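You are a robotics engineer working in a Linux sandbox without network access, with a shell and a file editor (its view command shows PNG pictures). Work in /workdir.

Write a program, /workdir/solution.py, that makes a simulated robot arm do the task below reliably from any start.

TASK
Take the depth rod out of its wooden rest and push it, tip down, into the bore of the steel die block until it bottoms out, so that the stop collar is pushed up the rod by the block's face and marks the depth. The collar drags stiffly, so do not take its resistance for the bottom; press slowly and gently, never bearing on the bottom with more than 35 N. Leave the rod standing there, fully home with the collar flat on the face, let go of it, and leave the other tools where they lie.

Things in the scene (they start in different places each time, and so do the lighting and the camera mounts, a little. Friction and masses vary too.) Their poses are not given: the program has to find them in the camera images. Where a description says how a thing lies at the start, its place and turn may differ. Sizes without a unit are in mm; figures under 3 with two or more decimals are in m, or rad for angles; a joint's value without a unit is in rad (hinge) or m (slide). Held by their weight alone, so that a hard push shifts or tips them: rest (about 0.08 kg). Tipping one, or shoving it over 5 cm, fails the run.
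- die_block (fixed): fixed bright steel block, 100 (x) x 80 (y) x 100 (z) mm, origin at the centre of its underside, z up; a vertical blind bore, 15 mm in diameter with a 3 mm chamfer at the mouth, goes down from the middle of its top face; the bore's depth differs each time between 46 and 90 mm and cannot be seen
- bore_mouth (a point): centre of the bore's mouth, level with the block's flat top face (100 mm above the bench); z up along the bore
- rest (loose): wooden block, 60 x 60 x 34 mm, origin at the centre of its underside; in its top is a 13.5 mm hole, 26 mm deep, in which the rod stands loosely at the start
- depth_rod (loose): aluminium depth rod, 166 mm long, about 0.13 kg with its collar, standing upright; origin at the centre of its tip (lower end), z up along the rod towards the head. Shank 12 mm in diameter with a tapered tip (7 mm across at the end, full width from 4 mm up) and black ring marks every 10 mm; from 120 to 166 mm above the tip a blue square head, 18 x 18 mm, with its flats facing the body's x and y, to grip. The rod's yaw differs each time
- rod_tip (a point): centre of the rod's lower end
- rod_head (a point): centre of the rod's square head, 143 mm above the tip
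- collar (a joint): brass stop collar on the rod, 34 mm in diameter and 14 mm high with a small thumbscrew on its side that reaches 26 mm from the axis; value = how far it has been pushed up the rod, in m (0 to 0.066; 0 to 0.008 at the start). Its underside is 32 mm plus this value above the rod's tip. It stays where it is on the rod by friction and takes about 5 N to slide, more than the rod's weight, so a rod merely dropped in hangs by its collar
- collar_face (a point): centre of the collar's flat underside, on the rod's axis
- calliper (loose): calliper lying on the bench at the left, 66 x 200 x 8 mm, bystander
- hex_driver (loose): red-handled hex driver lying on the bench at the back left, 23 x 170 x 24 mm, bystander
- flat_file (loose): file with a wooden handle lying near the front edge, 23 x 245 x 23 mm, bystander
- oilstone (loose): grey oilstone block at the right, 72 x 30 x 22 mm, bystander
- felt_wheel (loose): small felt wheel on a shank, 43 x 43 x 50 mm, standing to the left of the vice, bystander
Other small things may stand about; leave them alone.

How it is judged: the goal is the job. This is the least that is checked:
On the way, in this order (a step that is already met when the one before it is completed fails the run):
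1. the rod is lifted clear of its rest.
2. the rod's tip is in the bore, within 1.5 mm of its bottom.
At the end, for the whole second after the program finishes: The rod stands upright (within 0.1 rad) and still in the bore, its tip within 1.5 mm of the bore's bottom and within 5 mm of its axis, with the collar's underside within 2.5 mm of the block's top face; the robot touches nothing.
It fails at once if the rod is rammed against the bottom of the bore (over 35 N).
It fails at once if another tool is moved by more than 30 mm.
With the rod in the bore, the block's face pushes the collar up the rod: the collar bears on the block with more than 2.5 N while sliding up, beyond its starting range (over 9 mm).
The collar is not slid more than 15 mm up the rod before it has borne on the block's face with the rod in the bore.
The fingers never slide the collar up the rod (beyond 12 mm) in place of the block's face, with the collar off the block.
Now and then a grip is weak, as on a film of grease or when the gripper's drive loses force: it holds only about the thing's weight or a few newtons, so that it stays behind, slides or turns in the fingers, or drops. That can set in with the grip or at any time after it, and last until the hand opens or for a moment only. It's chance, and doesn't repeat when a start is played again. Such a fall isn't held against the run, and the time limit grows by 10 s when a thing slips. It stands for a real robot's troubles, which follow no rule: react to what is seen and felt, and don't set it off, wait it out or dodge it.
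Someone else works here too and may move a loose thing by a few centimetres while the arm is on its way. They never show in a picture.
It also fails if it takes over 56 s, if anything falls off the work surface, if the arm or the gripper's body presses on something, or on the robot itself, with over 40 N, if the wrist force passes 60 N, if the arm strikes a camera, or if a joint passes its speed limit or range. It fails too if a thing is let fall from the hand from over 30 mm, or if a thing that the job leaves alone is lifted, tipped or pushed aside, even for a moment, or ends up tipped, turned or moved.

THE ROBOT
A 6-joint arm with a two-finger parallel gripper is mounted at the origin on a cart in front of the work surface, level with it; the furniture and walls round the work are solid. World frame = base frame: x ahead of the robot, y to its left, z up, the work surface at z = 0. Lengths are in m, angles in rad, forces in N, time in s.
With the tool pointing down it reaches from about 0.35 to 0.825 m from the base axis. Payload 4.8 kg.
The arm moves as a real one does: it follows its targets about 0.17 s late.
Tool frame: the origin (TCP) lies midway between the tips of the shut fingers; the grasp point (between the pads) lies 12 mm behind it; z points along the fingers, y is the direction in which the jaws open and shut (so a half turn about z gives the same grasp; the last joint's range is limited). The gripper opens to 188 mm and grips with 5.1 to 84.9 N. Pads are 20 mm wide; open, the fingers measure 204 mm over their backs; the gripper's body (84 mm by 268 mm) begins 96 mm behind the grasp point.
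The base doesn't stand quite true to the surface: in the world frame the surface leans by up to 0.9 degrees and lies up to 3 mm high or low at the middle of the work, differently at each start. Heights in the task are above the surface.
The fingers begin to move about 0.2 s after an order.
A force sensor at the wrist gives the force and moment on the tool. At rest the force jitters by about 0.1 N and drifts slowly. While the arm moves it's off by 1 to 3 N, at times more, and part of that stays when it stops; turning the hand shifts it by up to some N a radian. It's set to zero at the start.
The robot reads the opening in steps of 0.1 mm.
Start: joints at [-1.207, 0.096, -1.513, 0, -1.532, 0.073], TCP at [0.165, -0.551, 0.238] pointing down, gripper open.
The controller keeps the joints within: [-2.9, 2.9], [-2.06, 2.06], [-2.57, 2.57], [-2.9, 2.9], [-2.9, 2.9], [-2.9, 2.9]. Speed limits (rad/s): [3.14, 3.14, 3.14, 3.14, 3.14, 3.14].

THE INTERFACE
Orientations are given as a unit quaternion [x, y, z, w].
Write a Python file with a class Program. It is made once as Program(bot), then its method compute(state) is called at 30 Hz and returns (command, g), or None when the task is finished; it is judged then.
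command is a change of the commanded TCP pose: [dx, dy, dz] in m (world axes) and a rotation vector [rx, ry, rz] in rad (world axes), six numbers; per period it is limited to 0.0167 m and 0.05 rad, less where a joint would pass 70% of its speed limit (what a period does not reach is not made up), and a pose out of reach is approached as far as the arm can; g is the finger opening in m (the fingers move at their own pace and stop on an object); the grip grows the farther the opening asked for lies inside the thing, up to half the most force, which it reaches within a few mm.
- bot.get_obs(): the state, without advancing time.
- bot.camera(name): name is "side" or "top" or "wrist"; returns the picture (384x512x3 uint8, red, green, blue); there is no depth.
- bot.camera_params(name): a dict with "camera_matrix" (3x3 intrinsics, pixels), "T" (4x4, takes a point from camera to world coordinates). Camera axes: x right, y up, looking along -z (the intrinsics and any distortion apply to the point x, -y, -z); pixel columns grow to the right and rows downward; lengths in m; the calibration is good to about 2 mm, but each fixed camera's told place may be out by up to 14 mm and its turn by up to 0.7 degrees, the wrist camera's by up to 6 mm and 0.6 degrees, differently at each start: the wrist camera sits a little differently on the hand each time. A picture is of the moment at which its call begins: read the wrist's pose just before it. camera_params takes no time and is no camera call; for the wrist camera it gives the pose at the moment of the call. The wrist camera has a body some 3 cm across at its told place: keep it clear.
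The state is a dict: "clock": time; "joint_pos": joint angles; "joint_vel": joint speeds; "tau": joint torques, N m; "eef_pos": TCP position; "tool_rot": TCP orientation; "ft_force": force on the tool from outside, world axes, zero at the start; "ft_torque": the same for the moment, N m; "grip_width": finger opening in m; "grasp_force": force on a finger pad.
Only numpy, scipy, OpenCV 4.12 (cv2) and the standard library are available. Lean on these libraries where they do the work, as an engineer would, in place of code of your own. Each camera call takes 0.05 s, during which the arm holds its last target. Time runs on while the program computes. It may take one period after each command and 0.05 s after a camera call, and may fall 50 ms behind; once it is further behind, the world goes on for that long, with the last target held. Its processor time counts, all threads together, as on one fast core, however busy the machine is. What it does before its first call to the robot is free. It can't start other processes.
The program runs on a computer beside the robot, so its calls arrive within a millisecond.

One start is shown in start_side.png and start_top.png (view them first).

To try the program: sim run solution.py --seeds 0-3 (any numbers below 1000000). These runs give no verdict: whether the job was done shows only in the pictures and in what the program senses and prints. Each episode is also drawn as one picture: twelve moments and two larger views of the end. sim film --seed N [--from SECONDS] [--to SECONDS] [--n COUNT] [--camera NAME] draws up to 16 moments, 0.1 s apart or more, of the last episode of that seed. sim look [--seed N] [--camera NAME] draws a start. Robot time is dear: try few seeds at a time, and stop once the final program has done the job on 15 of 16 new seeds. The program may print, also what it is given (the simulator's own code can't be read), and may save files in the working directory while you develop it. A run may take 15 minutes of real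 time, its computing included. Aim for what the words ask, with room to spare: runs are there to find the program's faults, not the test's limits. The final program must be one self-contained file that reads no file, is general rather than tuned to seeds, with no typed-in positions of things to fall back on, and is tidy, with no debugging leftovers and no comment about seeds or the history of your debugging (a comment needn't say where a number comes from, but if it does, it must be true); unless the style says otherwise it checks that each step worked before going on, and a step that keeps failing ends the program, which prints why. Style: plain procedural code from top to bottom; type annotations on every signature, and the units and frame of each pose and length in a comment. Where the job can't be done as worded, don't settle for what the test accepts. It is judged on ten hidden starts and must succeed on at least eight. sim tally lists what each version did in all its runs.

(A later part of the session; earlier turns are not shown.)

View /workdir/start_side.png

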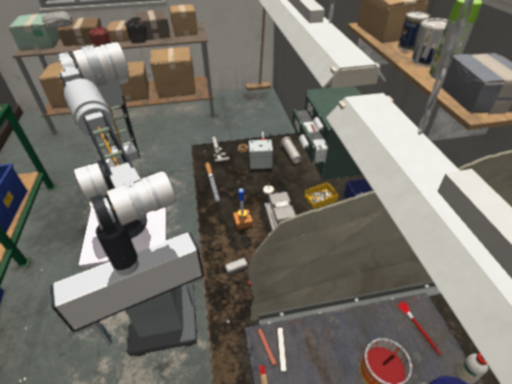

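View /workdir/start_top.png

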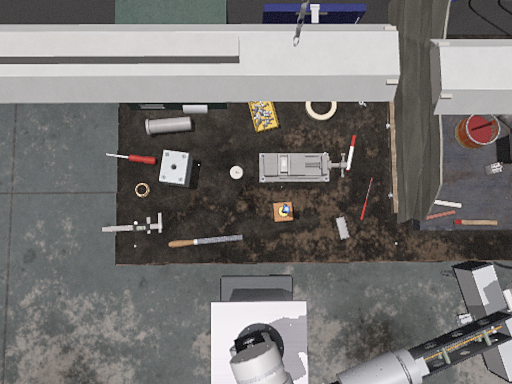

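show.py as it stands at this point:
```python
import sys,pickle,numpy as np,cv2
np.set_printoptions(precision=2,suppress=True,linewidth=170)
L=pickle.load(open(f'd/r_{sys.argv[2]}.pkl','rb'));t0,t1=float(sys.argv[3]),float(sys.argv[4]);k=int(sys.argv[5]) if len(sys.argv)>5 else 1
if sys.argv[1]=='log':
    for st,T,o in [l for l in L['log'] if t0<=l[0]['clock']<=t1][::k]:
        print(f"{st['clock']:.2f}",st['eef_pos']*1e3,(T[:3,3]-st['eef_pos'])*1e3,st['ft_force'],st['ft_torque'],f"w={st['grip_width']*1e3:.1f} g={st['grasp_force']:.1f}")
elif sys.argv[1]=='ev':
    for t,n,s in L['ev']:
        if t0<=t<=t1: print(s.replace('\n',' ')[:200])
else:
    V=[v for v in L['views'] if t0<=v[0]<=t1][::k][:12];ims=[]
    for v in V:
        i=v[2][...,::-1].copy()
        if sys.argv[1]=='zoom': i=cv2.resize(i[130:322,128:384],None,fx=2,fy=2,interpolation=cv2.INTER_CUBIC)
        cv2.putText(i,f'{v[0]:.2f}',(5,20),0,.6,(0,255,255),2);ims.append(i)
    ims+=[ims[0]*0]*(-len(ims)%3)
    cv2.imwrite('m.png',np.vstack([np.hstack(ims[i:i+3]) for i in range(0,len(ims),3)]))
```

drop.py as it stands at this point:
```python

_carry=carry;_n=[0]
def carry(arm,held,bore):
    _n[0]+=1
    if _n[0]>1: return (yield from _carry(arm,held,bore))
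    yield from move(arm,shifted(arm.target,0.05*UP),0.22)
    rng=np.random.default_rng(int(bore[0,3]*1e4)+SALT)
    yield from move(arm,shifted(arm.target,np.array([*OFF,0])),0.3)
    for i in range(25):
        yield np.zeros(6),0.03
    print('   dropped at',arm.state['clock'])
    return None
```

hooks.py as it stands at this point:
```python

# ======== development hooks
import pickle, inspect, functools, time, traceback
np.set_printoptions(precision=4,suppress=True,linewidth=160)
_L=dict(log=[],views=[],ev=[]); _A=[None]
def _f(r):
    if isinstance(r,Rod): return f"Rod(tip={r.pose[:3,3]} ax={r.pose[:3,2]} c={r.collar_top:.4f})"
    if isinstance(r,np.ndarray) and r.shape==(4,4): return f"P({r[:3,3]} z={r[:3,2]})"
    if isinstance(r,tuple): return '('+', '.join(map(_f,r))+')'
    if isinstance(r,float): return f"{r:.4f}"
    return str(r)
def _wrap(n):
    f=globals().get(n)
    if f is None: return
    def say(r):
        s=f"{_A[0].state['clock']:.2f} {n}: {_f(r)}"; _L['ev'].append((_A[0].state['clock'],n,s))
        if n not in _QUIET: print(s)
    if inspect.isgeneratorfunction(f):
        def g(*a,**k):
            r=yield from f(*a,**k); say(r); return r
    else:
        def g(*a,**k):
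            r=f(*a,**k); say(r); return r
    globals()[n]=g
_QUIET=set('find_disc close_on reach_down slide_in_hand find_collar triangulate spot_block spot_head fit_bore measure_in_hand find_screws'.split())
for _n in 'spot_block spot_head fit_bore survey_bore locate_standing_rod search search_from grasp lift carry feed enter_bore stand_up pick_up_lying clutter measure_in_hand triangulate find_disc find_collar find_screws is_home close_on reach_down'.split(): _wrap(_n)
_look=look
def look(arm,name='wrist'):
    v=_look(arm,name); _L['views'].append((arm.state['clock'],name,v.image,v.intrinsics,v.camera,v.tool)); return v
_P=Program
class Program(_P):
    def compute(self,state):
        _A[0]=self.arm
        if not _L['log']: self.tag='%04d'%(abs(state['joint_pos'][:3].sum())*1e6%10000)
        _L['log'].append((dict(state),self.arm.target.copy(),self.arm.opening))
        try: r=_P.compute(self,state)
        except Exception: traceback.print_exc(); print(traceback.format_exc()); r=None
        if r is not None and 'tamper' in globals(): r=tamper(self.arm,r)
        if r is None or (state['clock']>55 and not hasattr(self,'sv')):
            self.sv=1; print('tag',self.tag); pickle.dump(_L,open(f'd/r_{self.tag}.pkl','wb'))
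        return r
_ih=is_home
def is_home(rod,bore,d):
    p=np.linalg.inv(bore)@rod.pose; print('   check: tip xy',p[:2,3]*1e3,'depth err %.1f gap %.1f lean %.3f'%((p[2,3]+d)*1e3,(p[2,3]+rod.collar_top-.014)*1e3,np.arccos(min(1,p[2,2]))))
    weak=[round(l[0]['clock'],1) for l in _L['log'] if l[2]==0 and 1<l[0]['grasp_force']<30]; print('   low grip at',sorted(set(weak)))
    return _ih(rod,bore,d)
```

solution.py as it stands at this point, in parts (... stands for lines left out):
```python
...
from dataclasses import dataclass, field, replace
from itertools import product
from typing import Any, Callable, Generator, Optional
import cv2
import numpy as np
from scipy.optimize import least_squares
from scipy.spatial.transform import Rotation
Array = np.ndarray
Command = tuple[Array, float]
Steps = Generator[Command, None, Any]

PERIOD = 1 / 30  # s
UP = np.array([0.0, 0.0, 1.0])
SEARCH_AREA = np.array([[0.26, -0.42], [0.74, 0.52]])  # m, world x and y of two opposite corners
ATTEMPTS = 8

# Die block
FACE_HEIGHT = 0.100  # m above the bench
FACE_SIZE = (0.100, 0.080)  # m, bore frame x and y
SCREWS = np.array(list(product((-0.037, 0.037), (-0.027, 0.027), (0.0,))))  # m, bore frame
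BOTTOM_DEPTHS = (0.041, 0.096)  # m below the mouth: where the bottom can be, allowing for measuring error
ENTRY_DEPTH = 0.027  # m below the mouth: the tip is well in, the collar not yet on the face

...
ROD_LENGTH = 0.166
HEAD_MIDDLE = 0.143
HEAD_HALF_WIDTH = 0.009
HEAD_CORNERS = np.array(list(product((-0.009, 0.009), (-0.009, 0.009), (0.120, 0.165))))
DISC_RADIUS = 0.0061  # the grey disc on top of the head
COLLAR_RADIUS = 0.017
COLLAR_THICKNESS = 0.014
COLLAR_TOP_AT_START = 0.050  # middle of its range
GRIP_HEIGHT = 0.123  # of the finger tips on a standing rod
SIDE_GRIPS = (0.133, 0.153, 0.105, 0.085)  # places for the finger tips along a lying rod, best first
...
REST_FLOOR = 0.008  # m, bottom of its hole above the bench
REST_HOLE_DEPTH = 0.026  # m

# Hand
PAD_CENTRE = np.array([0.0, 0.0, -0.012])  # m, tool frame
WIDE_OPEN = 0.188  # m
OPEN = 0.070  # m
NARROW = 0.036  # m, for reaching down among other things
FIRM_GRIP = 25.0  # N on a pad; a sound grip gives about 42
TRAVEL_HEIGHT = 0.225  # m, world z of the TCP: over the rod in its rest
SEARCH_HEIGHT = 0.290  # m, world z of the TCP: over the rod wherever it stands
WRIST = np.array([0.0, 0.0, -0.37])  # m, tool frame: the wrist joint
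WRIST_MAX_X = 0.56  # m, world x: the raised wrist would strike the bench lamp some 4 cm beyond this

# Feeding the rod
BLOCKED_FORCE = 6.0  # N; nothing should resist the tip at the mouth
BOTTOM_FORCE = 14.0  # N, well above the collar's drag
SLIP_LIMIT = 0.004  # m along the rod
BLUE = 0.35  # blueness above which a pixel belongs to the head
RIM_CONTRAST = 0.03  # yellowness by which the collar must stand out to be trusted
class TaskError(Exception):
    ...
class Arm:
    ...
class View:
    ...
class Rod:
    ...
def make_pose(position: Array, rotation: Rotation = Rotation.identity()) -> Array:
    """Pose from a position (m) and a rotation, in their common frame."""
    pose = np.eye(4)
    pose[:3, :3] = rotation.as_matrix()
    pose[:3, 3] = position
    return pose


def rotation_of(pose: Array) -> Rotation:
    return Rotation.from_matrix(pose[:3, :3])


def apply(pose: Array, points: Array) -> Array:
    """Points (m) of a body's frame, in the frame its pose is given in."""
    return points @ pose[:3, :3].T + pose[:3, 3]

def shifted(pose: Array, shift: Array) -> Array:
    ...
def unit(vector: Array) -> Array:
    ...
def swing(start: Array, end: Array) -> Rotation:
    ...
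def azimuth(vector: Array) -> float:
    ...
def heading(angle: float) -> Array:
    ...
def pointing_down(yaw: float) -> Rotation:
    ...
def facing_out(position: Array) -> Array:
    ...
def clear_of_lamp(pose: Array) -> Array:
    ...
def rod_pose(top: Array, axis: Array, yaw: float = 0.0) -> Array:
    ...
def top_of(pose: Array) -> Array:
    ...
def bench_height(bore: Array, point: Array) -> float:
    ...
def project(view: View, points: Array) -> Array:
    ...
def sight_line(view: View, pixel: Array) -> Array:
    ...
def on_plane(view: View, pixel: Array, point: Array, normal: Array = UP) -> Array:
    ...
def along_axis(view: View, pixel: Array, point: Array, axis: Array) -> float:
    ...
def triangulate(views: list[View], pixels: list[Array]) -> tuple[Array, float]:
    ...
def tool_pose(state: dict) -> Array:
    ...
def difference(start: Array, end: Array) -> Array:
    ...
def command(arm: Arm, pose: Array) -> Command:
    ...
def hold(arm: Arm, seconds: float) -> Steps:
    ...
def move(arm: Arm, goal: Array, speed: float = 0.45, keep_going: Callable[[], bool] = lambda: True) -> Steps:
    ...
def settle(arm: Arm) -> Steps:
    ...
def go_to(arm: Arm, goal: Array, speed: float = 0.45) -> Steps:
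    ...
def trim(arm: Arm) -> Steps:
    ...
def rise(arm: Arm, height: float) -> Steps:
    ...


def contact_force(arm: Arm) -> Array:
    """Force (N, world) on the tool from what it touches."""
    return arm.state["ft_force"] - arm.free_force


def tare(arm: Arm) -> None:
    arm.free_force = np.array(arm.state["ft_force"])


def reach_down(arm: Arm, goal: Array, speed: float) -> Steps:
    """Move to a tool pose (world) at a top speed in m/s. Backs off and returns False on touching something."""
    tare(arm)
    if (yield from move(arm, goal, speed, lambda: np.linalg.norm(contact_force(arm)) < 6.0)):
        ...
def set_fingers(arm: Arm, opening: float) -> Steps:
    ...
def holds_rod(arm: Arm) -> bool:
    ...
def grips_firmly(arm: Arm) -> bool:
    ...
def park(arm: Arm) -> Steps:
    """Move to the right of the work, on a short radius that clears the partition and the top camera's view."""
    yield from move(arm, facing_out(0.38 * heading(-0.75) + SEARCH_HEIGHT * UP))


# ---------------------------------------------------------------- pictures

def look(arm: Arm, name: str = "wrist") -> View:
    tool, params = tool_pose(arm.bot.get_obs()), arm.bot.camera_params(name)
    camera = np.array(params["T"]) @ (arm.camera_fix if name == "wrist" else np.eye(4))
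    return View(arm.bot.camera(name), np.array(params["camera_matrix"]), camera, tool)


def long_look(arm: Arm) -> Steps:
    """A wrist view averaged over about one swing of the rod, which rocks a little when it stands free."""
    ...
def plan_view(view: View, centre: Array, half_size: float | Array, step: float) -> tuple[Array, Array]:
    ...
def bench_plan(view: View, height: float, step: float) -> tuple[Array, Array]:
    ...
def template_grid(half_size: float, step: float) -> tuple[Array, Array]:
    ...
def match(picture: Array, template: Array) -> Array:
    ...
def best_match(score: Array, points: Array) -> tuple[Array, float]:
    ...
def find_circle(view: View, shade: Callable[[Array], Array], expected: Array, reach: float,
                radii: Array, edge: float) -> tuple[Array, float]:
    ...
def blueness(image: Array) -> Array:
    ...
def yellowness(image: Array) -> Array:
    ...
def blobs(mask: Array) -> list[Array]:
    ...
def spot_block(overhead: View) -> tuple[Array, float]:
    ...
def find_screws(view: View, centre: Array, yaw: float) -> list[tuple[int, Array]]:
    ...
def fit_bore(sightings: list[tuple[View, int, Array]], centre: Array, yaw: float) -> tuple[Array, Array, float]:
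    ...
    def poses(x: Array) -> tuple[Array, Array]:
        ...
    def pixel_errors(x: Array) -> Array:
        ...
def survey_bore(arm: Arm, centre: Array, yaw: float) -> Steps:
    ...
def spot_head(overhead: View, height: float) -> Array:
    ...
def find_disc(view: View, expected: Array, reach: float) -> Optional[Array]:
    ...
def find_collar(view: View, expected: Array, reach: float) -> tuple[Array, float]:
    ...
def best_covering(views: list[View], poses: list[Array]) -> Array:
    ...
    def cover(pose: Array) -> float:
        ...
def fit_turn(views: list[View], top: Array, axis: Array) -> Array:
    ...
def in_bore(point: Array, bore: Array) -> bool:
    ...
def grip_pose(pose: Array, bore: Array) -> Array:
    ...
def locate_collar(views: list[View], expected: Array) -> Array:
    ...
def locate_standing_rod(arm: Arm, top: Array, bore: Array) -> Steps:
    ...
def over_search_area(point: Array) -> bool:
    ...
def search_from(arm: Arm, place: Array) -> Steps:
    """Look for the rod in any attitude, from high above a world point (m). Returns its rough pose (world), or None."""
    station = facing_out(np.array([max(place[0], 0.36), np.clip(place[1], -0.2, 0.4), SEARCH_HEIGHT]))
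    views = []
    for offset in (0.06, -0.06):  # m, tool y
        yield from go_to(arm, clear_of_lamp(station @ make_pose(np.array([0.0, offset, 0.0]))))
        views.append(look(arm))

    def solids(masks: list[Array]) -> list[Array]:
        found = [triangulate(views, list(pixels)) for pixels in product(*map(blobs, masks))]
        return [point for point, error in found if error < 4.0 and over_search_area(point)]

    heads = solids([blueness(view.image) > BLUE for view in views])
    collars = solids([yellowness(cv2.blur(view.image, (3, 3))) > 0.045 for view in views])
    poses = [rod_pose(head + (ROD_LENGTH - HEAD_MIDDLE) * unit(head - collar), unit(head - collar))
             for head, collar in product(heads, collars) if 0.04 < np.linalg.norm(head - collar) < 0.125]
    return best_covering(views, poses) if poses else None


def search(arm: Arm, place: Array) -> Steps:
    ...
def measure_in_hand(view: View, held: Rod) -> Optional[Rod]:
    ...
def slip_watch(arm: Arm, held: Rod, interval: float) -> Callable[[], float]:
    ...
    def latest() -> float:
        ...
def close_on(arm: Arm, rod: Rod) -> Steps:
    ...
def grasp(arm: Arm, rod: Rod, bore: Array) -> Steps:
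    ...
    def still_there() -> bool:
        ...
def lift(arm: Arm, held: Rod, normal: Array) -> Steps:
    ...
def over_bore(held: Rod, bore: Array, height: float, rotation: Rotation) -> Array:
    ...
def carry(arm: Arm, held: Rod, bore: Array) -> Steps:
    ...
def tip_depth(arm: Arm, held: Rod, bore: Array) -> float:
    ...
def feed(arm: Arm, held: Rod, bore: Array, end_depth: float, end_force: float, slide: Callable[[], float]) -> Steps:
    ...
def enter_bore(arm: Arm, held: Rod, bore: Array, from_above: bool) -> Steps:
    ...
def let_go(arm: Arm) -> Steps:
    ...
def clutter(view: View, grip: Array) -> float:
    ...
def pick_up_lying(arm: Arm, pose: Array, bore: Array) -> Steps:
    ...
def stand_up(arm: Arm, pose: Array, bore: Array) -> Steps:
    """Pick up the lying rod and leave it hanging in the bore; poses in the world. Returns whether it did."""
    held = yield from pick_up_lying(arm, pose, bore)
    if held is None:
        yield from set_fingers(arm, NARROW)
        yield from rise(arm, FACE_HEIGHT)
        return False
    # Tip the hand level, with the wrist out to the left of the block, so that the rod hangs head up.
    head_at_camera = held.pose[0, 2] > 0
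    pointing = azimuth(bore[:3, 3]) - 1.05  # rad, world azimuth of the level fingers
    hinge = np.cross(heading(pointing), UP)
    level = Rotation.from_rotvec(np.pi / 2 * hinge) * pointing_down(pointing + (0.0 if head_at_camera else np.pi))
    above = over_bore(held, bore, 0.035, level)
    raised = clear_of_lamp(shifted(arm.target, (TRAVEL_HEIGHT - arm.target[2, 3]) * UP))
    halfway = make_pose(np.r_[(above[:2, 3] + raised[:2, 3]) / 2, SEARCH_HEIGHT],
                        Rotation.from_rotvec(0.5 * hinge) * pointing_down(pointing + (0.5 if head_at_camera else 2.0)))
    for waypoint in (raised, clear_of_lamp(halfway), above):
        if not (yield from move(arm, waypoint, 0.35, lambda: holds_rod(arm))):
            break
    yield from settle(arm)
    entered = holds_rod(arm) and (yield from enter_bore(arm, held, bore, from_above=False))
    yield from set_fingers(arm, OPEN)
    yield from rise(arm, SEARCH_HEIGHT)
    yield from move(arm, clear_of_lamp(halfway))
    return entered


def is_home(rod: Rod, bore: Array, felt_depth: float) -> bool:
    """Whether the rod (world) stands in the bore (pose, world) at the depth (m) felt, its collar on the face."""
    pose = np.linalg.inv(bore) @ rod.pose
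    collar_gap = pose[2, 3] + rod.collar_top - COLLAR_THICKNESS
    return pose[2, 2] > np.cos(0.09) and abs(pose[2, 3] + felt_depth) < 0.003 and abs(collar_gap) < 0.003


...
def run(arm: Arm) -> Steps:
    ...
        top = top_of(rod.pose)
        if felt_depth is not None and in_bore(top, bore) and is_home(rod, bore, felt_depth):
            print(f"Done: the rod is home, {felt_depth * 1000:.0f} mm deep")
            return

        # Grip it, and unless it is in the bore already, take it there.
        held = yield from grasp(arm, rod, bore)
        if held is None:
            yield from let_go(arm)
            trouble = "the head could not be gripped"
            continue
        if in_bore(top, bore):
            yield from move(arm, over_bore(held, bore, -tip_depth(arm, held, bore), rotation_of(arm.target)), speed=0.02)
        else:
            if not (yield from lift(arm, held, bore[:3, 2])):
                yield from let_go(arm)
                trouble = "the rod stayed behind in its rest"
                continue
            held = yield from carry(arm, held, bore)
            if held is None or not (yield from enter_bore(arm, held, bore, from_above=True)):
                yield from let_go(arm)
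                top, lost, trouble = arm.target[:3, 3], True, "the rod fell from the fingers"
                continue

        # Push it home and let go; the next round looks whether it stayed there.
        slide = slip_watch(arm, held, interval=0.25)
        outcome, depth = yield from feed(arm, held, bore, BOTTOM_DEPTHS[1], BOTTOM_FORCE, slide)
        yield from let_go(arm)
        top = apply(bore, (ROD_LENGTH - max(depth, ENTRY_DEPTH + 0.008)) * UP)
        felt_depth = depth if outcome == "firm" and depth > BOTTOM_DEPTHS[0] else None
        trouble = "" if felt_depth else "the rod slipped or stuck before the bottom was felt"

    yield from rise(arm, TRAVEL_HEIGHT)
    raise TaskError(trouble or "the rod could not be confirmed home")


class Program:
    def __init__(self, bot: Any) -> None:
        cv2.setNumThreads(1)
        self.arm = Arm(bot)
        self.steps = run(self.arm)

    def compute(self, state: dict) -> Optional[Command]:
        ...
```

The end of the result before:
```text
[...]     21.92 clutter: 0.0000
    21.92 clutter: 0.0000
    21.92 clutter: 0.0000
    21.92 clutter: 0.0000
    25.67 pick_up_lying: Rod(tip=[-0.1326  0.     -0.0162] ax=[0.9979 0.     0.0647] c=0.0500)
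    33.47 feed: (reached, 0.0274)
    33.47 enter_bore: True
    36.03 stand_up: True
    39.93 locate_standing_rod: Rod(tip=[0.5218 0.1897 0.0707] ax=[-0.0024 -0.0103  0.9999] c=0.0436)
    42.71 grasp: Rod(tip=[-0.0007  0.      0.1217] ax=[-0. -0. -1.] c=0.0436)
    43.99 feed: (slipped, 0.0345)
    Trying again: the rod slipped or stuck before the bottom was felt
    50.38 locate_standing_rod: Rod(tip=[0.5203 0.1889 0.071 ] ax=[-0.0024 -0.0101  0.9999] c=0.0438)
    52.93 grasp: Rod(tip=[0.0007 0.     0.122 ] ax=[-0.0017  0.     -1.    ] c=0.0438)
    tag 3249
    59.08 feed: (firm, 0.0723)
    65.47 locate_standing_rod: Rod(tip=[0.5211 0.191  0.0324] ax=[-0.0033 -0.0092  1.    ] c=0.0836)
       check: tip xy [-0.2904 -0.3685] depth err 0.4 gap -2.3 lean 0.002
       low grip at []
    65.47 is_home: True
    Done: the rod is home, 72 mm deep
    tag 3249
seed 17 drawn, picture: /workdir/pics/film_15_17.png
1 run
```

```bash
cd /workdir; python show.py log 3249 42.6 44.3 3; python show.py log 3249 29 34 8; sim film --seed 17 --from 24 --to 37 --n 12 --camera side
```

```bash
cd /workdir; cp $(ls -t pics/part_*_17.png | head -1) m.png
```

View /workdir/m.png

```text
42.61 [521.71 187.71 193.6 ] [-0.25  0.74  0.11] [ 0.66  0.75 -1.57] [-0.05  0.02 -0.03] w=17.8 g=42.4
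42.71 [521.72 187.69 193.59] [-0.26  0.76  0.12] [ 0.07  0.62 -1.23] [-0.   -0.02 -0.01] w=17.8 g=42.4
42.86 [521.73 187.73 193.6 ] [-0.61  0.92  0.07] [ 0.21  0.72 -1.32] [ 0.06 -0.06 -0.02] w=17.9 g=31.4
42.96 [521.69 187.68 193.59] [-1.06  1.25  0.01] [0.34 0.73 1.05] [ 0.09 -0.1  -0.01] w=17.9 g=31.2
43.11 [521.03 187.48 192.69] [-0.44  1.48 -0.05] [0.97 0.91 1.49] [ 0.16 -0.2  -0.02] w=17.9 g=31.2
43.21 [520.54 187.19 192.02] [ 0.06  1.78 -0.18] [0.65 0.88 1.55] [ 0.19 -0.2  -0.01] w=17.9 g=31.2
43.36 [520.15 187.4  190.85] [ 0.46  1.58 -0.21] [0.58 0.47 1.61] [ 0.16 -0.17 -0.  ] w=17.9 g=31.2
43.46 [520.16 187.55 190.16] [ 0.44  1.44 -0.32] [0.37 0.45 1.45] [ 0.08 -0.08 -0.  ] w=17.9 g=31.2
43.61 [520.17 187.69 189.05] [ 0.44  1.31 -0.41] [-0.26 -0.35  1.28] [-0.01  0.01  0.01] w=17.9 g=31.2
43.71 [520.11 187.76 188.51] [ 0.51  1.25 -0.67] [ 0.07 -0.11  1.54] [-0.03 -0.    0.  ] w=17.9 g=31.2
43.86 [520.03 187.78 187.51] [ 0.59  1.23 -0.87] [ 0.13 -0.16  1.58] [-0.04  0.01 -0.01] w=17.8 g=31.2
43.96 [519.99 187.82 186.94] [ 0.63  1.2  -1.1 ] [-0.01 -0.06  2.12] [-0.02  0.02  0.  ] w=17.8 g=31.2
44.11 [519.97 187.79 185.97] [ 0.53  1.   -0.18] [ 0.07 -0.14  1.68] [-0.01  0.02 -0.01] w=17.8 g=31.2
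44.21 [519.96 187.8  185.81] [0.14 0.24 0.68] [ 0.17 -0.08  1.48] [-0.01  0.02  0.  ] w=17.8 g=31.2
29.00 [518.62  99.85 287.35] [ 2.41 20.56 -2.86] [ 0.73  0.21 -1.24] [0.65 0.75 0.01] w=17.7 g=42.4
29.27 [524.02 127.3  283.44] [-0.12 20.1  -4.05] [ 0.09 -0.76 -3.7 ] [ 0.78  1.1  -0.07] w=17.7 g=42.4
29.53 [526.45 155.69 277.33] [-1.21 15.56 -2.37] [-0.3   0.82 -2.33] [1.03 1.25 0.02] w=17.7 g=42.4
29.80 [526.68 175.1  271.04] [-1.18  8.25  1.7 ] [ 0.51  0.17 -3.37] [1.12 1.3  0.06] w=17.7 g=42.4
30.07 [526.32 182.64 271.03] [-0.81  1.24  1.61] [ 0.23  0.57 -2.59] [1.1  1.27 0.03] w=17.7 g=42.4
30.33 [525.54 183.73 271.95] [ 0.07 -0.07 -0.39] [ 0.31  0.18 -2.82] [1.1  1.27 0.02] w=17.7 g=42.4
30.60 [525.56 184.6  265.52] [  0.07  -0.62 -13.87] [ 0.42 -0.16 -1.73] [1.08 1.25 0.01] w=17.7 g=42.4
30.87 [525.29 184.43 247.2 ] [ 0.35 -0.32 -3.56] [ 0.77  0.18 -3.65] [1.16 1.31 0.03] w=17.7 g=42.4
31.13 [525.18 184.32 244.58] [ 0.49 -0.16 -2.14] [ 0.73 -0.06 -3.07] [1.1  1.24 0.04] w=17.7 g=42.4
31.40 [525.31 184.39 241.62] [ 0.46 -0.07 -2.38] [ 0.16  0.35 -3.13] [1.09 1.28 0.03] w=17.7 g=42.4
31.67 [525.47 184.57 238.19] [ 0.38 -0.19 -2.14] [ 0.15 -0.   -3.07] [1.1  1.26 0.03] w=17.7 g=42.4
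31.93 [525.55 184.83 235.23] [ 0.34 -0.44 -2.37] [-0.29  0.48 -1.84] [1.01 1.18 0.01] w=17.7 g=42.4
32.20 [525.6  184.93 231.5 ] [ 0.25 -0.49 -1.84] [-1.37  1.67 -2.43] [ 1.23  1.43 -0.  ] w=17.7 g=42.4
32.47 [525.51 184.79 227.78] [ 0.21 -0.19 -2.78] [-1.8   1.64 -1.78] [1.22 1.43 0.02] w=17.7 g=42.4
32.73 [525.3  184.9  223.35] [ 0.25 -0.13 -2.97] [-1.85  1.76 -2.19] [ 1.2   1.41 -0.  ] w=17.7 g=42.4
33.00 [525.21 185.1  218.59] [ 0.23 -0.21 -2.97] [-1.87  1.16 -2.36] [1.19 1.39 0.01] w=17.7 g=42.4
33.27 [525.12 185.17 213.85] [ 0.24 -0.16 -3.02] [-1.15  1.64 -2.36] [1.2 1.4 0. ] w=17.7 g=42.4
33.53 [525.06 185.26 209.12] [ 0.26 -0.2  -1.67] [-1.5   1.28 -2.63] [1.18 1.38 0.01] w=17.7 g=42.4
33.80 [525.14 185.15 207.89] [ 0.18 -0.08 -0.44] [ 0.51  0.36 -1.72] [0.9  1.02 0.06] w=40.1 g=0.0
picture: /workdir/pics/part_1_17.png
```

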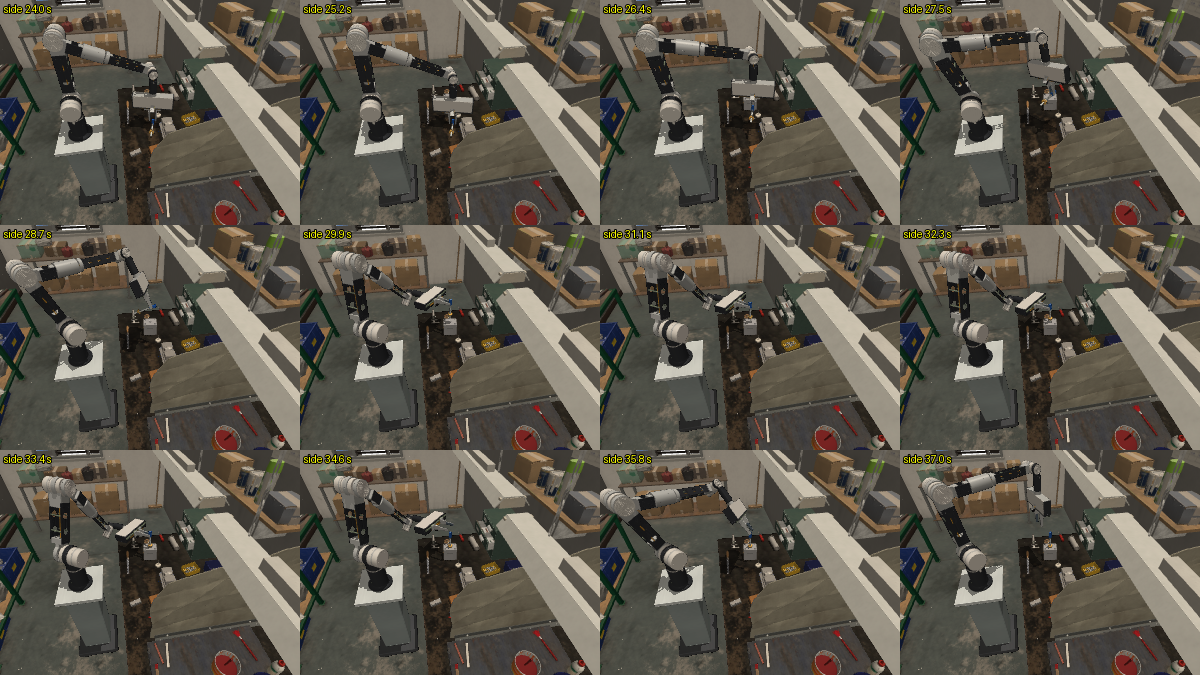

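```bash
cd /workdir; python - <<'E'
s=open('solution.py').read()
def rep(a,b,n=1):
    global s
    assert s.count(a)==n,(a,s.count(a)); s=s.replace(a,b)
rep("FIRM_GRIP = 25.0","FIRM_GRIP = 36.0")
rep("ATTEMPTS = 8\n","ATTEMPTS = 8\nLAST_LOOK = 46.0  # s: after this there is no time left to look the finished job over\n")
rep("""        trouble = "" if felt_depth else "the rod slipped or stuck before the bottom was felt"
""","""        trouble = "" if felt_depth else "the rod slipped or stuck before the bottom was felt"
        if felt_depth and arm.state["clock"] > LAST_LOOK:
            yield from rise(arm, top[2] + 0.02)
            print(f"Done: the bottom was felt {felt_depth * 1000:.0f} mm deep; no time to look again")
            return
""")
rep("stayed behind in its rest","was not held firmly on leaving its rest")
open('solution.py','w').write(s)
E
(cat solution.py hooks.py drop.py; echo "SALT=0;OFF=(0.0,0.10)") | sed 's/^    for i in range(25):/    yield from move(arm,arm.target@make_pose(np.zeros(3),Rotation.from_euler("y",-0.2)))\n&/' > dbg.py; sim run dbg.py --seeds 22,25,29 | grep -v clutter
```

```text
seed 22: ran (48.18 s, 0.22 s of it while the program computed)
  peaks (forces smoothed over 0.04 s; joint_speed as a share of its limit): {'wrist_N': 16.02, 'joint_speed': 0.72}
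  printed:
    6.68 survey_bore: P([0.4956 0.1987 0.099 ] z=[-0.0021  0.007   1.    ])
    11.13 locate_standing_rod: Rod(tip=[ 0.4144 -0.1993  0.0097] ax=[0.0028 0.0078 1.    ] c=0.0478)
    13.34 grasp: Rod(tip=[-0.0008  0.      0.1227] ax=[ 0.0001 -0.     -1.    ] c=0.0478)
    14.62 lift: True
       dropped at 16.5917
    Trying again: the rod fell from the fingers
    19.98 search_from: P([ 0.4146 -0.0744  0.0196] z=[ 0.6624 -0.7487 -0.0264])
    19.98 search: P([ 0.4146 -0.0744  0.0196] z=[ 0.6624 -0.7487 -0.0264])
    24.48 pick_up_lying: Rod(tip=[-0.1319  0.     -0.0166] ax=[0.998  0.     0.0637] c=0.0500)
    32.08 feed: (reached, 0.0271)
    32.08 enter_bore: True
    34.67 stand_up: True
    38.58 locate_standing_rod: Rod(tip=[0.4969 0.1979 0.0673] ax=[0.0036 0.0031 1.    ] c=0.0420)
    40.77 grasp: Rod(tip=[-0.0008  0.      0.1224] ax=[ 0.0044  0.     -1.    ] c=0.0420)
    44.77 feed: (firm, 0.0515)
    Done: the bottom was felt 51 mm deep; no time to look again
    tag 8741
seed 25: ran (66.52 s, 0.35 s of it while the program computed)
  peaks (forces smoothed over 0.04 s; joint_speed as a share of its limit): {'wrist_N': 17.05, 'joint_speed': 0.7}
  printed:
    6.25 survey_bore: P([0.4857 0.1032 0.1012] z=[0.0077 0.0034 1.    ])
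    10.53 locate_standing_rod: Rod(tip=[ 0.4479 -0.2607  0.0119] ax=[0.0087 0.0071 0.9999] c=0.0474)
    13.19 grasp: Rod(tip=[-0.0003  0.      0.1221] ax=[ 0.0031  0.     -1.    ] c=0.0474)
    13.59 lift: False
    Trying again: the rod was not held firmly on leaving its rest
    18.51 locate_standing_rod: Rod(tip=[ 0.4477 -0.2605  0.011 ] ax=[0.0081 0.0069 0.9999] c=0.0475)
    21.31 grasp: Rod(tip=[-0.0004  0.      0.1214] ax=[ 0.0017 -0.     -1.    ] c=0.0475)
    22.64 lift: True
       dropped at 24.6083
    Trying again: the rod fell from the fingers
    28.02 search_from: P([ 0.4308 -0.1489  0.0216] z=[ 0.7111 -0.702  -0.0392])
    28.02 search: P([ 0.4308 -0.1489  0.0216] z=[ 0.7111 -0.702  -0.0392])
    32.46 pick_up_lying: Rod(tip=[-0.1042  0.     -0.0147] ax=[0.9979 0.     0.0641] c=0.0500)
    36.02 stand_up: False
    Trying again: the fallen rod could not be stood in the bore
    38.04 search_from: P([ 0.4265 -0.1469  0.0114] z=[ 0.7058 -0.7081  0.0203])
    38.04 search: P([ 0.4265 -0.1469  0.0114] z=[ 0.7058 -0.7081  0.0203])
    42.38 pick_up_lying: Rod(tip=[-0.1323  0.     -0.0169] ax=[0.998  0.     0.0638] c=0.0500)
    49.77 feed: (reached, 0.0272)
    49.77 enter_bore: True
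    52.38 stand_up: True
    tag 9313
    56.29 locate_standing_rod: Rod(tip=[0.4853 0.1016 0.0684] ax=[0.009  0.0054 0.9999] c=0.0425)
    59.97 grasp: Rod(tip=[-0.0007  0.      0.122 ] ax=[ 0.0045  0.     -1.    ] c=0.0425)
    63.08 feed: (firm, 0.0458)
    Done: the bottom was felt 46 mm deep; no time to look again
    tag 9313
seed 29: ran (50.08 s, 0.18 s of it while the program computed)
  peaks (forces smoothed over 0.04 s; joint_speed as a share of its limit): {'wrist_N': 15.89, 'joint_speed': 0.69}
  printed:
    6.72 survey_bore: P([0.5439 0.2184 0.0985] z=[-0.0024  0.0126  0.9999])
    11.43 locate_standing_rod: Rod(tip=[ 0.4697 -0.2201  0.0135] ax=[-0.0013  0.0148  0.9999] c=0.0507)
    13.66 grasp: Rod(tip=[-0.0003  0.      0.1228] ax=[-0.0011 -0.     -1.    ] c=0.0507)
    14.99 lift: True
       dropped at 16.9583
    Trying again: the rod fell from the fingers
    20.11 search_from: P([ 0.4063 -0.0955  0.0122] z=[0.9789 0.0509 0.1977])
    20.11 search: P([ 0.4063 -0.0955  0.0122] z=[0.9789 0.0509 0.1977])
    24.94 pick_up_lying: Rod(tip=[-0.1295  0.      0.0187] ax=[ 0.9799  0.     -0.1995] c=0.0500)
    31.34 feed: (reached, 0.0274)
    31.34 enter_bore: True
    33.71 stand_up: True
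    37.61 locate_standing_rod: Rod(tip=[0.5448 0.2178 0.0627] ax=[-0.0022  0.0166  0.9999] c=0.0480)
    40.60 grasp: Rod(tip=[0.002  0.     0.1215] ax=[-0.0039  0.     -1.    ] c=0.0480)
    46.72 feed: (firm, 0.0711)
    Done: the bottom was felt 71 mm deep; no time to look again
    tag 8098
seed 22 drawn, picture: /workdir/pics/film_18_22.png
seed 25 drawn, picture: /workdir/pics/film_18_25.png
seed 29 drawn, picture: /workdir/pics/film_18_29.png
3 run
```

```bash
cd /workdir; python show.py log 9313 30.6 34.6 4; python show.py ev 9313 28 33 | grep -E "clutter|reach"; (cat solution.py hooks.py drop.py; echo "SALT=0;OFF=(0.06,0.12)") | sed 's/^    for i in range(25):/    yield from move(arm,make_pose(arm.target[:3,3],Rotation.from_euler("y",-0.3)*pointing_down(0.0)))\n&/' > dbg.py; sim run dbg.py --seeds 26,33 | grep -v clutter
```

```text
30.62 [ 504.81 -222.84   43.47] [ 0.15 -0.41 -3.45] [-0.54  0.19 -0.89] [ 0.02 -0.   -0.01] w=36.0 g=0.0
30.76 [ 504.81 -222.77   39.8 ] [ 0.23 -0.4  -4.4 ] [ 0.07  0.43 -1.09] [ 0.02 -0.02 -0.  ] w=36.0 g=0.0
30.89 [ 504.86 -222.68   35.35] [ 0.26 -0.39 -5.04] [-0.61 -0.38 -1.55] [ 0.01 -0.01 -0.02] w=36.0 g=0.0
31.02 [ 504.96 -222.6    30.43] [ 0.25 -0.38 -5.32] [ 0.08 -0.17 -1.17] [ 0.01 -0.01 -0.  ] w=36.0 g=0.0
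31.16 [ 505.02 -222.49   25.28] [ 0.27 -0.4  -5.17] [-0.77  0.39 -1.29] [ 0.01 -0.02 -0.  ] w=36.0 g=0.0
31.29 [ 505.15 -222.21   20.25] [ 0.21 -0.6  -4.6 ] [-0.61  0.06 -1.34] [ 0.02 -0.02 -0.  ] w=36.0 g=0.0
31.43 [ 505.23 -222.16   15.74] [ 0.2  -0.59 -3.71] [-0.59 -0.02 -0.8 ] [ 0.01 -0.02 -0.02] w=36.0 g=0.0
31.56 [ 505.29 -222.09   11.98] [ 0.17 -0.61 -2.52] [-0.42  0.07 -1.36] [ 0.02 -0.01 -0.  ] w=36.0 g=0.0
31.69 [ 505.33 -222.05    9.25] [ 0.16 -0.62 -1.1 ] [-0.29  0.03 -1.53] [ 0.02 -0.02 -0.  ] w=36.0 g=0.0
31.82 [ 505.37 -222.01    7.68] [ 0.12 -0.66  0.3 ] [-0.59  0.14 -1.8 ] [ 0.01 -0.02 -0.02] w=36.0 g=0.0
31.96 [ 505.41 -222.      7.2 ] [ 0.08 -0.67  0.78] [-0.71  0.03 -1.65] [ 0.03 -0.02 -0.01] w=36.0 g=0.0
32.09 [ 505.41 -222.01    7.1 ] [ 0.08 -0.66  0.88] [-0.66  0.04 -1.67] [ 0.02 -0.03 -0.  ] w=36.0 g=0.0
32.23 [ 505.42 -222.01    7.08] [ 0.07 -0.66  0.89] [-0.68  0.11 -1.69] [ 0.03 -0.02 -0.02] w=36.0 g=0.0
32.36 [ 505.42 -222.      7.07] [ 0.07 -0.67  0.91] [-0.65 -0.   -1.62] [ 0.02 -0.03 -0.02] w=13.6 g=0.0
32.49 [ 505.34 -221.96    7.07] [ 0.15 -0.71  1.51] [-0.56  0.29 -1.26] [ 0.04 -0.04 -0.01] w=10.9 g=42.4
32.62 [ 505.31 -221.98    7.06] [ 0.18 -0.69 15.45] [-0.46 -0.1  -1.48] [-0.01 -0.05 -0.01] w=11.6 g=5.2
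32.76 [ 499.4  -219.85   14.15] [ 6.09 -2.82 38.56] [-0.65 -0.97 -4.  ] [ 0.03 -0.01  0.01] w=11.4 g=4.4
32.89 [ 501.59 -220.67   41.24] [ 3.9 -2.  21. ] [-0.45 -0.13  0.95] [ 0.01 -0.03 -0.01] w=0.8 g=0.0
33.02 [ 504.59 -221.7    55.48] [ 0.9  -0.97  6.75] [-0.08 -0.   -1.18] [ 0.01 -0.05 -0.01] w=0.4 g=0.0
33.16 [ 504.51 -221.68   58.81] [ 0.98 -0.99  3.42] [-0.26  0.21 -1.67] [ 0. -0.  0.] w=0.4 g=0.0
33.29 [ 504.81 -221.77   60.06] [-0.16  0.05 -0.49] [-0.43  0.16 -1.66] [ 0.02 -0.02 -0.01] w=0.4 g=0.0
33.42 [ 505.11 -221.86   60.71] [-0.46  0.15 -1.14] [-0.33  0.01 -1.38] [ 0.01 -0.01 -0.  ] w=0.4 g=0.0
33.56 [ 505.24 -221.94   61.01] [-0.59  0.22 -1.44] [-0.18 -0.09 -1.32] [ 0.02 -0.01 -0.01] w=22.9 g=0.0
33.69 [ 505.34 -221.96   61.19] [-0.69  0.25 -1.62] [-0.19 -0.07 -1.34] [-0.   -0.02  0.01] w=54.5 g=0.0
33.83 [ 505.36 -221.96   61.24] [-0.71  0.25 -1.67] [-0.19 -0.02 -1.37] [ 0.01 -0.   -0.01] w=69.1 g=0.0
33.96 [ 505.39 -221.96   61.25] [-0.73  0.24 -1.27] [-0.16  0.02 -1.38] [ 0.02 -0.02  0.  ] w=70.0 g=0.0
34.09 [ 505.1  -221.87   62.08] [-0.45  0.15  7.72] [-0.27  0.47 -2.25] [ 0.02 -0.01  0.01] w=70.0 g=0.0
34.23 [ 504.88 -221.91   70.39] [-0.23  0.2  21.21] [ 0.01  0.37 -2.32] [ 0.01 -0.01 -0.01] w=70.0 g=0.0
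34.36 [ 505.24 -222.15   89.96] [-0.59  0.44 32.95] [-0.19 -0.73 -1.78] [ 0.01 -0.01 -0.  ] w=70.0 g=0.0
34.49 [ 505.61 -222.25  118.94] [-0.96  0.54 41.21] [ 0.84 -0.56 -3.83] [ 0.01 -0.01 -0.01] w=70.0 g=0.0
28.68 clutter: 0.0893
28.68 clutter: 0.2679
28.68 clutter: 0.0000
28.68 clutter: 0.0000
32.02 reach_down: True
seed 26: ran (51.98 s, 0.42 s of it while the program computed)
  peaks (forces smoothed over 0.04 s; joint_speed as a share of its limit): {'wrist_N': 16.58, 'joint_speed': 0.6}
  printed:
    6.22 survey_bore: P([0.4482 0.1124 0.0987] z=[0.0032 0.0052 1.    ])
    10.82 locate_standing_rod: Rod(tip=[ 0.3689 -0.2738  0.0092] ax=[0.0051 0.009  0.9999] c=0.0490)
    13.05 grasp: Rod(tip=[-0.0009 -0.      0.1219] ax=[ 0.0035  0.     -1.    ] c=0.0490)
    14.38 lift: True
       dropped at 17.0167
    Trying again: the rod fell from the fingers
    20.33 search_from: P([ 0.4814 -0.1722  0.012 ] z=[-0.9833 -0.1795  0.0303])
    20.33 search: P([ 0.4814 -0.1722  0.012 ] z=[-0.9833 -0.1795  0.0303])
    24.80 pick_up_lying: Rod(tip=[ 0.1531  0.     -0.0181] ax=[-0.9978 -0.      0.0656] c=0.0500)
    32.30 feed: (reached, 0.0274)
    32.30 enter_bore: True
    35.17 stand_up: True
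    39.48 locate_standing_rod: Rod(tip=[0.4494 0.1112 0.0648] ax=[0.0017 0.0079 1.    ] c=0.0444)
    43.63 grasp: Rod(tip=[-0.0003  0.      0.1216] ax=[-0.0004 -0.     -1.    ] c=0.0444)
    48.53 feed: (firm, 0.0618)
    Done: the bottom was felt 62 mm deep; no time to look again
    tag 7595
seed 33: ran (55.32 s, 0.28 s of it while the program computed)
  peaks (forces smoothed over 0.04 s; joint_speed as a share of its limit): {'wrist_N': 15.91, 'joint_speed': 0.44}
  printed:
    6.55 survey_bore: P([0.5408 0.1169 0.0993] z=[0.0095 0.0039 0.9999])
    10.78 locate_standing_rod: Rod(tip=[ 0.4517 -0.0746  0.0094] ax=[0.0104 0.004  0.9999] c=0.0505)
    13.60 grasp: Rod(tip=[-0.0005  0.      0.1219] ax=[ 0.0037 -0.     -1.    ] c=0.0505)
    14.88 lift: True
       dropped at 17.2167
    Trying again: the rod fell from the fingers
    20.37 search_from: None
    24.65 search_from: P([0.551  0.0628 0.0087] z=[-0.954  -0.2966  0.0439])
    24.65 search: P([0.551  0.0628 0.0087] z=[-0.954  -0.2966  0.0439])
    28.82 pick_up_lying: Rod(tip=[ 0.1327  0.     -0.0164] ax=[-0.9979 -0.      0.0648] c=0.0500)
    37.02 feed: (reached, 0.0272)
    37.02 enter_bore: True
    39.98 stand_up: True
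    44.18 locate_standing_rod: Rod(tip=[0.5415 0.116  0.0636] ax=[0.0108 0.0026 0.9999] c=0.0473)
    47.87 grasp: Rod(tip=[-0.0007  0.      0.1231] ax=[ 0.0009  0.     -1.    ] c=0.0473)
    51.98 feed: (firm, 0.0568)
    Done: the bottom was felt 57 mm deep; no time to look again
    tag 9255
seed 26 drawn, picture: /workdir/pics/film_20_26.png
seed 33 drawn, picture: /workdir/pics/film_20_33.png
2 run
```

```bash
cd /workdir; python - <<'E'
s=open('solution.py').read()
def rep(a,b,n=1):
    global s
    assert s.count(a)==n,(a,s.count(a)); s=s.replace(a,b)
rep("LAST_LOOK = 46.0  # s: after this there is no time left to look the finished job over","LAST_LOOK = 42.0  # s: after this there is no time to look the finished job over and put it right")
rep("""np.linalg.norm(head - collar) < 0.125]
""","""np.linalg.norm(head - collar) < 0.135]
    poses += [rod_pose(head + (ROD_LENGTH - HEAD_MIDDLE) * UP, UP) for head in heads if head[2] > HEAD_MIDDLE - 0.01]
""")
rep("""abs(pose[2, 3] + felt_depth) < 0.003 and abs(collar_gap) < 0.003""","""pose[2, 3] + felt_depth < 0.003 and collar_gap < 0.0025""")
rep("""            if held is None or not (yield from enter_bore(arm, held, bore, from_above=True)):
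                yield from let_go(arm)
                top, lost, trouble = arm.target[:3, 3], True, "the rod fell from the fingers"
                continue
""","""            if held is None:
                yield from let_go(arm)
                top, lost, trouble = arm.target[:3, 3], True, "the rod fell from the fingers on the way"
                continue
            if not (yield from enter_bore(arm, held, bore, from_above=True)):
                yield from let_go(arm)
                top, trouble = hanging_top, "the rod fell from the fingers at the bore"
                continue
""")
rep("""def rotation_of(pose: Array) -> Rotation:
""","""def rotation_of(pose: Array) -> Rotation:
    \"\"\"A pose's orientation, in the frame the pose is given in.\"\"\"
""")
rep("""def look(arm: Arm, name: str = "wrist") -> View:
""","""def look(arm: Arm, name: str = "wrist") -> View:
    \"\"\"A picture with the camera's and the tool's poses (world) at that moment.\"\"\"
""")
rep("""def tare(arm: Arm) -> None:
""","""def tare(arm: Arm) -> None:
    \"\"\"Take the present force reading as that of no contact.\"\"\"
""")
open('solution.py','w').write(s)
E
cat >> hooks.py <<'E'
_fd=feed
def feed(arm,held,bore,ed,ef,slide):
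    i=len(_L['log']);r=yield from _fd(arm,held,bore,ed,ef,slide)
    F=np.array([l[0]['ft_force'] for l in _L['log'][i:]])-arm.free_force
    if len(F): print('   thrust median %.1f max %.1f side max %.1f'%(np.median(F[:,2]),F[:,2].max(),np.linalg.norm(F[:,:2],axis=1).max()))
    return r
E
sed -i "s/^_QUIET=set('/_QUIET=set('clutter enter_bore search /; s/ spot_head fit_bore measure/ fit_bore measure/; s/1<l\[0\]\['grasp_force'\]<30/1<l[0]['grasp_force']<38/" hooks.py
cat solution.py hooks.py > dbg.py; sim run dbg.py --seeds 100-107
```

```text
seed 100: ran (31.95 s, 0.38 s of it while the program computed)
  peaks (forces smoothed over 0.04 s; joint_speed as a share of its limit): {'wrist_N': 14.84, 'joint_speed': 0.52}
  printed:
    0.00 spot_head: [ 0.4744 -0.2425  0.174 ]
    6.65 survey_bore: P([0.4876 0.2209 0.1   ] z=[0.0038 0.0017 1.    ])
    11.51 locate_standing_rod: Rod(tip=[ 0.483  -0.2313  0.0096] ax=[0.0059 0.0033 1.    ] c=0.0509)
    13.96 grasp: Rod(tip=[0.0004 0.     0.123 ] ax=[ 0.0014 -0.     -1.    ] c=0.0509)
    15.24 lift: True
    18.06 carry: Rod(tip=[ 0.0004 -0.      0.1231] ax=[ 0.0013 -0.     -1.    ] c=0.0509)
    21.18 feed: (reached, 0.0275)
       thrust median 0.1 max 1.0 side max 0.8
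    25.18 feed: (firm, 0.0545)
       thrust median 5.5 max 17.4 side max 0.6
    30.46 locate_standing_rod: Rod(tip=[0.4874 0.2207 0.0452] ax=[0.007  0.0029 1.    ] c=0.0673)
       check: tip xy [-0.0705  0.0377] depth err -0.3 gap -1.6 lean 0.003
       low grip at []
    30.46 is_home: True
    Done: the rod is home, 55 mm deep
    tag 8927
seed 101: ran (31.02 s, 0.27 s of it while the program computed)
  peaks (forces smoothed over 0.04 s; joint_speed as a share of its limit): {'wrist_N': 14.6, 'joint_speed': 0.4}
  printed:
    0.00 spot_head: [ 0.4736 -0.1485  0.174 ]
    6.68 survey_bore: P([0.5847 0.1604 0.0991] z=[-0.0128  0.0069  0.9999])
    11.27 locate_standing_rod: Rod(tip=[ 0.481  -0.1549  0.0074] ax=[-0.0123  0.0054  0.9999] c=0.0481)
    14.02 grasp: Rod(tip=[-0.0088  0.      0.1229] ax=[ 0.0642 -0.     -0.9979] c=0.0481)
    15.35 lift: True
    17.67 carry: Rod(tip=[-0.0083  0.      0.1281] ax=[ 0.0582 -0.     -0.9983] c=0.0481)
    21.08 feed: (reached, 0.0274)
       thrust median -0.1 max 0.8 side max 1.0
    24.70 feed: (firm, 0.0525)
       thrust median 5.3 max 17.4 side max 1.0
    29.53 locate_standing_rod: Rod(tip=[0.5846 0.1604 0.046 ] ax=[-0.0084  0.0038  1.    ] c=0.0629)
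       check: tip xy [-0.7252  0.3652] depth err -0.6 gap -4.2 lean 0.005
       low grip at [17.4]
    29.53 is_home: True
    Done: the rod is home, 52 mm deep
    tag 1847
seed 102: ran (30.05 s, 0.42 s of it while the program computed)
  peaks (forces smoothed over 0.04 s; joint_speed as a share of its limit): {'wrist_N': 16.71, 'joint_speed': 0.4}
  printed:
    0.00 spot_head: [ 0.4005 -0.1915  0.174 ]
    6.38 survey_bore: P([0.4075 0.1314 0.1004] z=[ 0.0001 -0.0035  1.    ])
    11.28 locate_standing_rod: Rod(tip=[ 0.3877 -0.2065  0.0051] ax=[ 0.0015 -0.0052  1.    ] c=0.0504)
    13.58 grasp: Rod(tip=[-0.0008 -0.      0.1226] ax=[ 0.0026 -0.     -1.    ] c=0.0504)
    14.87 lift: True
    17.32 carry: Rod(tip=[-0.0001 -0.      0.123 ] ax=[-0.0024  0.     -1.    ] c=0.0504)
    20.17 feed: (reached, 0.0272)
       thrust median -0.2 max 0.4 side max 1.3
    23.75 feed: (firm, 0.0517)
       thrust median 4.8 max 17.6 side max 1.6
    28.55 locate_standing_rod: Rod(tip=[0.4065 0.1318 0.0499] ax=[-0.0015 -0.0043  1.    ] c=0.0614)
       check: tip xy [ 1.065  -0.0798] depth err 1.2 gap -3.1 lean 0.002
       low grip at [17.6, 17.7]
    28.55 is_home: True
    Done: the rod is home, 52 mm deep
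    tag 8834
seed 103: ran (42.79 s, 0.36 s of it while the program computed)
  peaks (forces smoothed over 0.04 s; joint_speed as a share of its limit): {'wrist_N': 14.52, 'joint_speed': 0.49}
  printed:
    0.00 spot_head: [ 0.4089 -0.1763  0.174 ]
    6.75 survey_bore: P([0.4245 0.2467 0.0983] z=[-0.0065 -0.0027  1.    ])
    11.50 locate_standing_rod: Rod(tip=[ 0.41   -0.2101  0.0061] ax=[-0.0055 -0.0007  1.    ] c=0.0454)
    13.94 grasp: Rod(tip=[-0.0005  0.      0.1222] ax=[ 0.0003  0.     -1.    ] c=0.0454)
    14.34 lift: False
    Trying again: the rod was not held firmly on leaving its rest
    19.23 locate_standing_rod: Rod(tip=[ 0.4101 -0.2099  0.0054] ax=[-0.0087 -0.0006  1.    ] c=0.0464)
    22.12 grasp: Rod(tip=[0.0001 0.     0.1222] ax=[ 0.0006 -0.     -1.    ] c=0.0464)
    23.46 lift: True
    26.34 carry: Rod(tip=[ 0.0004 -0.      0.1225] ax=[-0.002  0.    -1.   ] c=0.0464)
    29.46 feed: (reached, 0.0271)
       thrust median 0.1 max 1.0 side max 1.1
    36.08 feed: (firm, 0.0768)
       thrust median 5.6 max 17.3 side max 1.8
    41.27 locate_standing_rod: Rod(tip=[0.4245 0.248  0.0206] ax=[-0.0085 -0.003   1.    ] c=0.0903)
       check: tip xy [-0.1827  1.196 ] depth err -0.9 gap -1.4 lean 0.002
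       low grip at [14.1, 14.2, 14.3, 14.4, 14.5, 14.6]
    41.27 is_home: True
    Done: the rod is home, 77 mm deep
    tag 4393
seed 104: ran (30.57 s, 0.27 s of it while the program computed)
  peaks (forces smoothed over 0.04 s; joint_speed as a share of its limit): {'wrist_N': 16.41, 'joint_speed': 0.54}
  printed:
    0.00 spot_head: [ 0.4392 -0.0371  0.174 ]
    6.35 survey_bore: P([0.4327 0.1245 0.1018] z=[ 0.0046 -0.0044  1.    ])
    10.57 locate_standing_rod: Rod(tip=[ 0.4599 -0.0422  0.0103] ax=[ 0.004  -0.0054  1.    ] c=0.0491)
    13.45 grasp: Rod(tip=[0.0011 0.     0.1236] ax=[-0.0039  0.     -1.    ] c=0.0491)
    14.73 lift: True
    16.55 carry: Rod(tip=[0.0007 0.     0.1235] ax=[-0.0015 -0.     -1.    ] c=0.0491)
    20.13 feed: (reached, 0.0274)
       thrust median 0.1 max 0.5 side max 0.7
    24.25 feed: (firm, 0.0564)
       thrust median 5.7 max 18.1 side max 1.6
    29.08 locate_standing_rod: Rod(tip=[0.4311 0.1255 0.0446] ax=[ 0.0089 -0.005   0.9999] c=0.0693)
       check: tip xy [ 1.5526 -0.204 ] depth err -0.8 gap -2.0 lean 0.004
       low grip at []
    29.08 is_home: True
    Done: the rod is home, 56 mm deep
    tag 9970
seed 105: ran (33.62 s, 0.29 s of it while the program computed)
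  peaks (forces smoothed over 0.04 s; joint_speed as a share of its limit): {'wrist_N': 13.81, 'joint_speed': 0.55}
  printed:
    0.00 spot_head: [ 0.488  -0.1988  0.174 ]
    7.48 survey_bore: P([0.5941 0.3641 0.1024] z=[ 0.005 -0.002  1.   ])
    12.55 locate_standing_rod: Rod(tip=[ 0.4805 -0.2282  0.011 ] ax=[ 0.005  -0.0024  1.    ] c=0.0487)
    15.04 grasp: Rod(tip=[-0.0122  0.      0.1224] ax=[ 0.0904 -0.     -0.9959] c=0.0487)
    16.38 lift: True
    19.86 carry: Rod(tip=[-0.0119  0.      0.1228] ax=[ 0.0879  0.     -0.9961] c=0.0487)
    23.04 feed: (reached, 0.0272)
       thrust median 0.6 max 1.1 side max 1.3
    26.88 feed: (firm, 0.0530)
       thrust median 5.9 max 17.3 side max 2.1
    32.17 locate_standing_rod: Rod(tip=[0.5938 0.3638 0.0516] ax=[ 0.0086 -0.0011  1.    ] c=0.0619)
       check: tip xy [-0.0986 -0.432 ] depth err 2.2 gap -2.9 lean 0.004
       low grip at []
    32.17 is_home: True
    Done: the rod is home, 53 mm deep
    tag 8439
seed 106: ran (34.98 s, 0.21 s of it while the program computed)
  peaks (forces smoothed over 0.04 s; joint_speed as a share of its limit): {'wrist_N': 15.35, 'joint_speed': 0.41}
  printed:
    0.00 spot_head: [ 0.4333 -0.1533  0.174 ]
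    7.05 survey_bore: P([0.6257 0.2533 0.1043] z=[-0.0066 -0.0062  1.    ])
    11.90 locate_standing_rod: Rod(tip=[ 0.4429 -0.1517  0.007 ] ax=[-0.0096 -0.0104  0.9999] c=0.0515)
    14.50 grasp: Rod(tip=[-0.0239  0.      0.1194] ax=[ 0.1787 -0.     -0.9839] c=0.0515)
    15.78 lift: True
    18.63 carry: Rod(tip=[-0.0239  0.      0.1194] ax=[ 0.1791  0.     -0.9838] c=0.0515)
    21.78 feed: (reached, 0.0270)
       thrust median 0.0 max 0.7 side max 0.9
    28.37 feed: (firm, 0.0753)
       thrust median 5.6 max 16.9 side max 1.8
    33.53 locate_standing_rod: Rod(tip=[0.6269 0.254  0.0276] ax=[-0.0137 -0.0123  0.9998] c=0.0907)
       check: tip xy [0.696  0.2449] depth err -1.3 gap -0.0 lean 0.009
       low grip at []
    33.53 is_home: True
    Done: the rod is home, 75 mm deep
    tag 5430
seed 107: ran (32.55 s, 0.28 s of it while the program computed)
  peaks (forces smoothed over 0.04 s; joint_speed as a share of its limit): {'wrist_N': 16.48, 'joint_speed': 0.46}
  printed:
    0.00 spot_head: [ 0.4365 -0.1184  0.174 ]
    6.35 survey_bore: P([0.4818 0.1384 0.1003] z=[0.0022 0.0092 1.    ])
    10.58 locate_standing_rod: Rod(tip=[ 0.4411 -0.114   0.0102] ax=[0.0043 0.0041 1.    ] c=0.0477)
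    12.83 grasp: Rod(tip=[0.0002 0.     0.123 ] ax=[-0.002  0.    -1.   ] c=0.0477)
    14.12 lift: True
    16.13 carry: Rod(tip=[ 0.0007 -0.      0.1234] ax=[-0.0063  0.     -1.    ] c=0.0477)
    20.08 feed: (reached, 0.0271)
       thrust median -0.1 max 0.7 side max 1.0
    26.17 feed: (firm, 0.0716)
       thrust median 5.4 max 17.7 side max 1.8
    31.10 locate_standing_rod: Rod(tip=[0.4806 0.1373 0.0284] ax=[0.0055 0.0063 1.    ] c=0.0842)
       check: tip xy [-1.0598 -0.2467] depth err -0.3 gap -1.8 lean 0.004
       low grip at []
    31.10 is_home: True
    Done: the rod is home, 72 mm deep
    tag 1219
seed 100 drawn, picture: /workdir/pics/film_28_100.png
seed 101 drawn, picture: /workdir/pics/film_28_101.png
seed 102 drawn, picture: /workdir/pics/film_28_102.png
seed 103 drawn, picture: /workdir/pics/film_28_103.png
seed 104 drawn, picture: /workdir/pics/film_28_104.png
seed 105 drawn, picture: /workdir/pics/film_28_105.png
seed 106 drawn, picture: /workdir/pics/film_28_106.png
seed 107 drawn, picture: /workdir/pics/film_28_107.png
8 run
```

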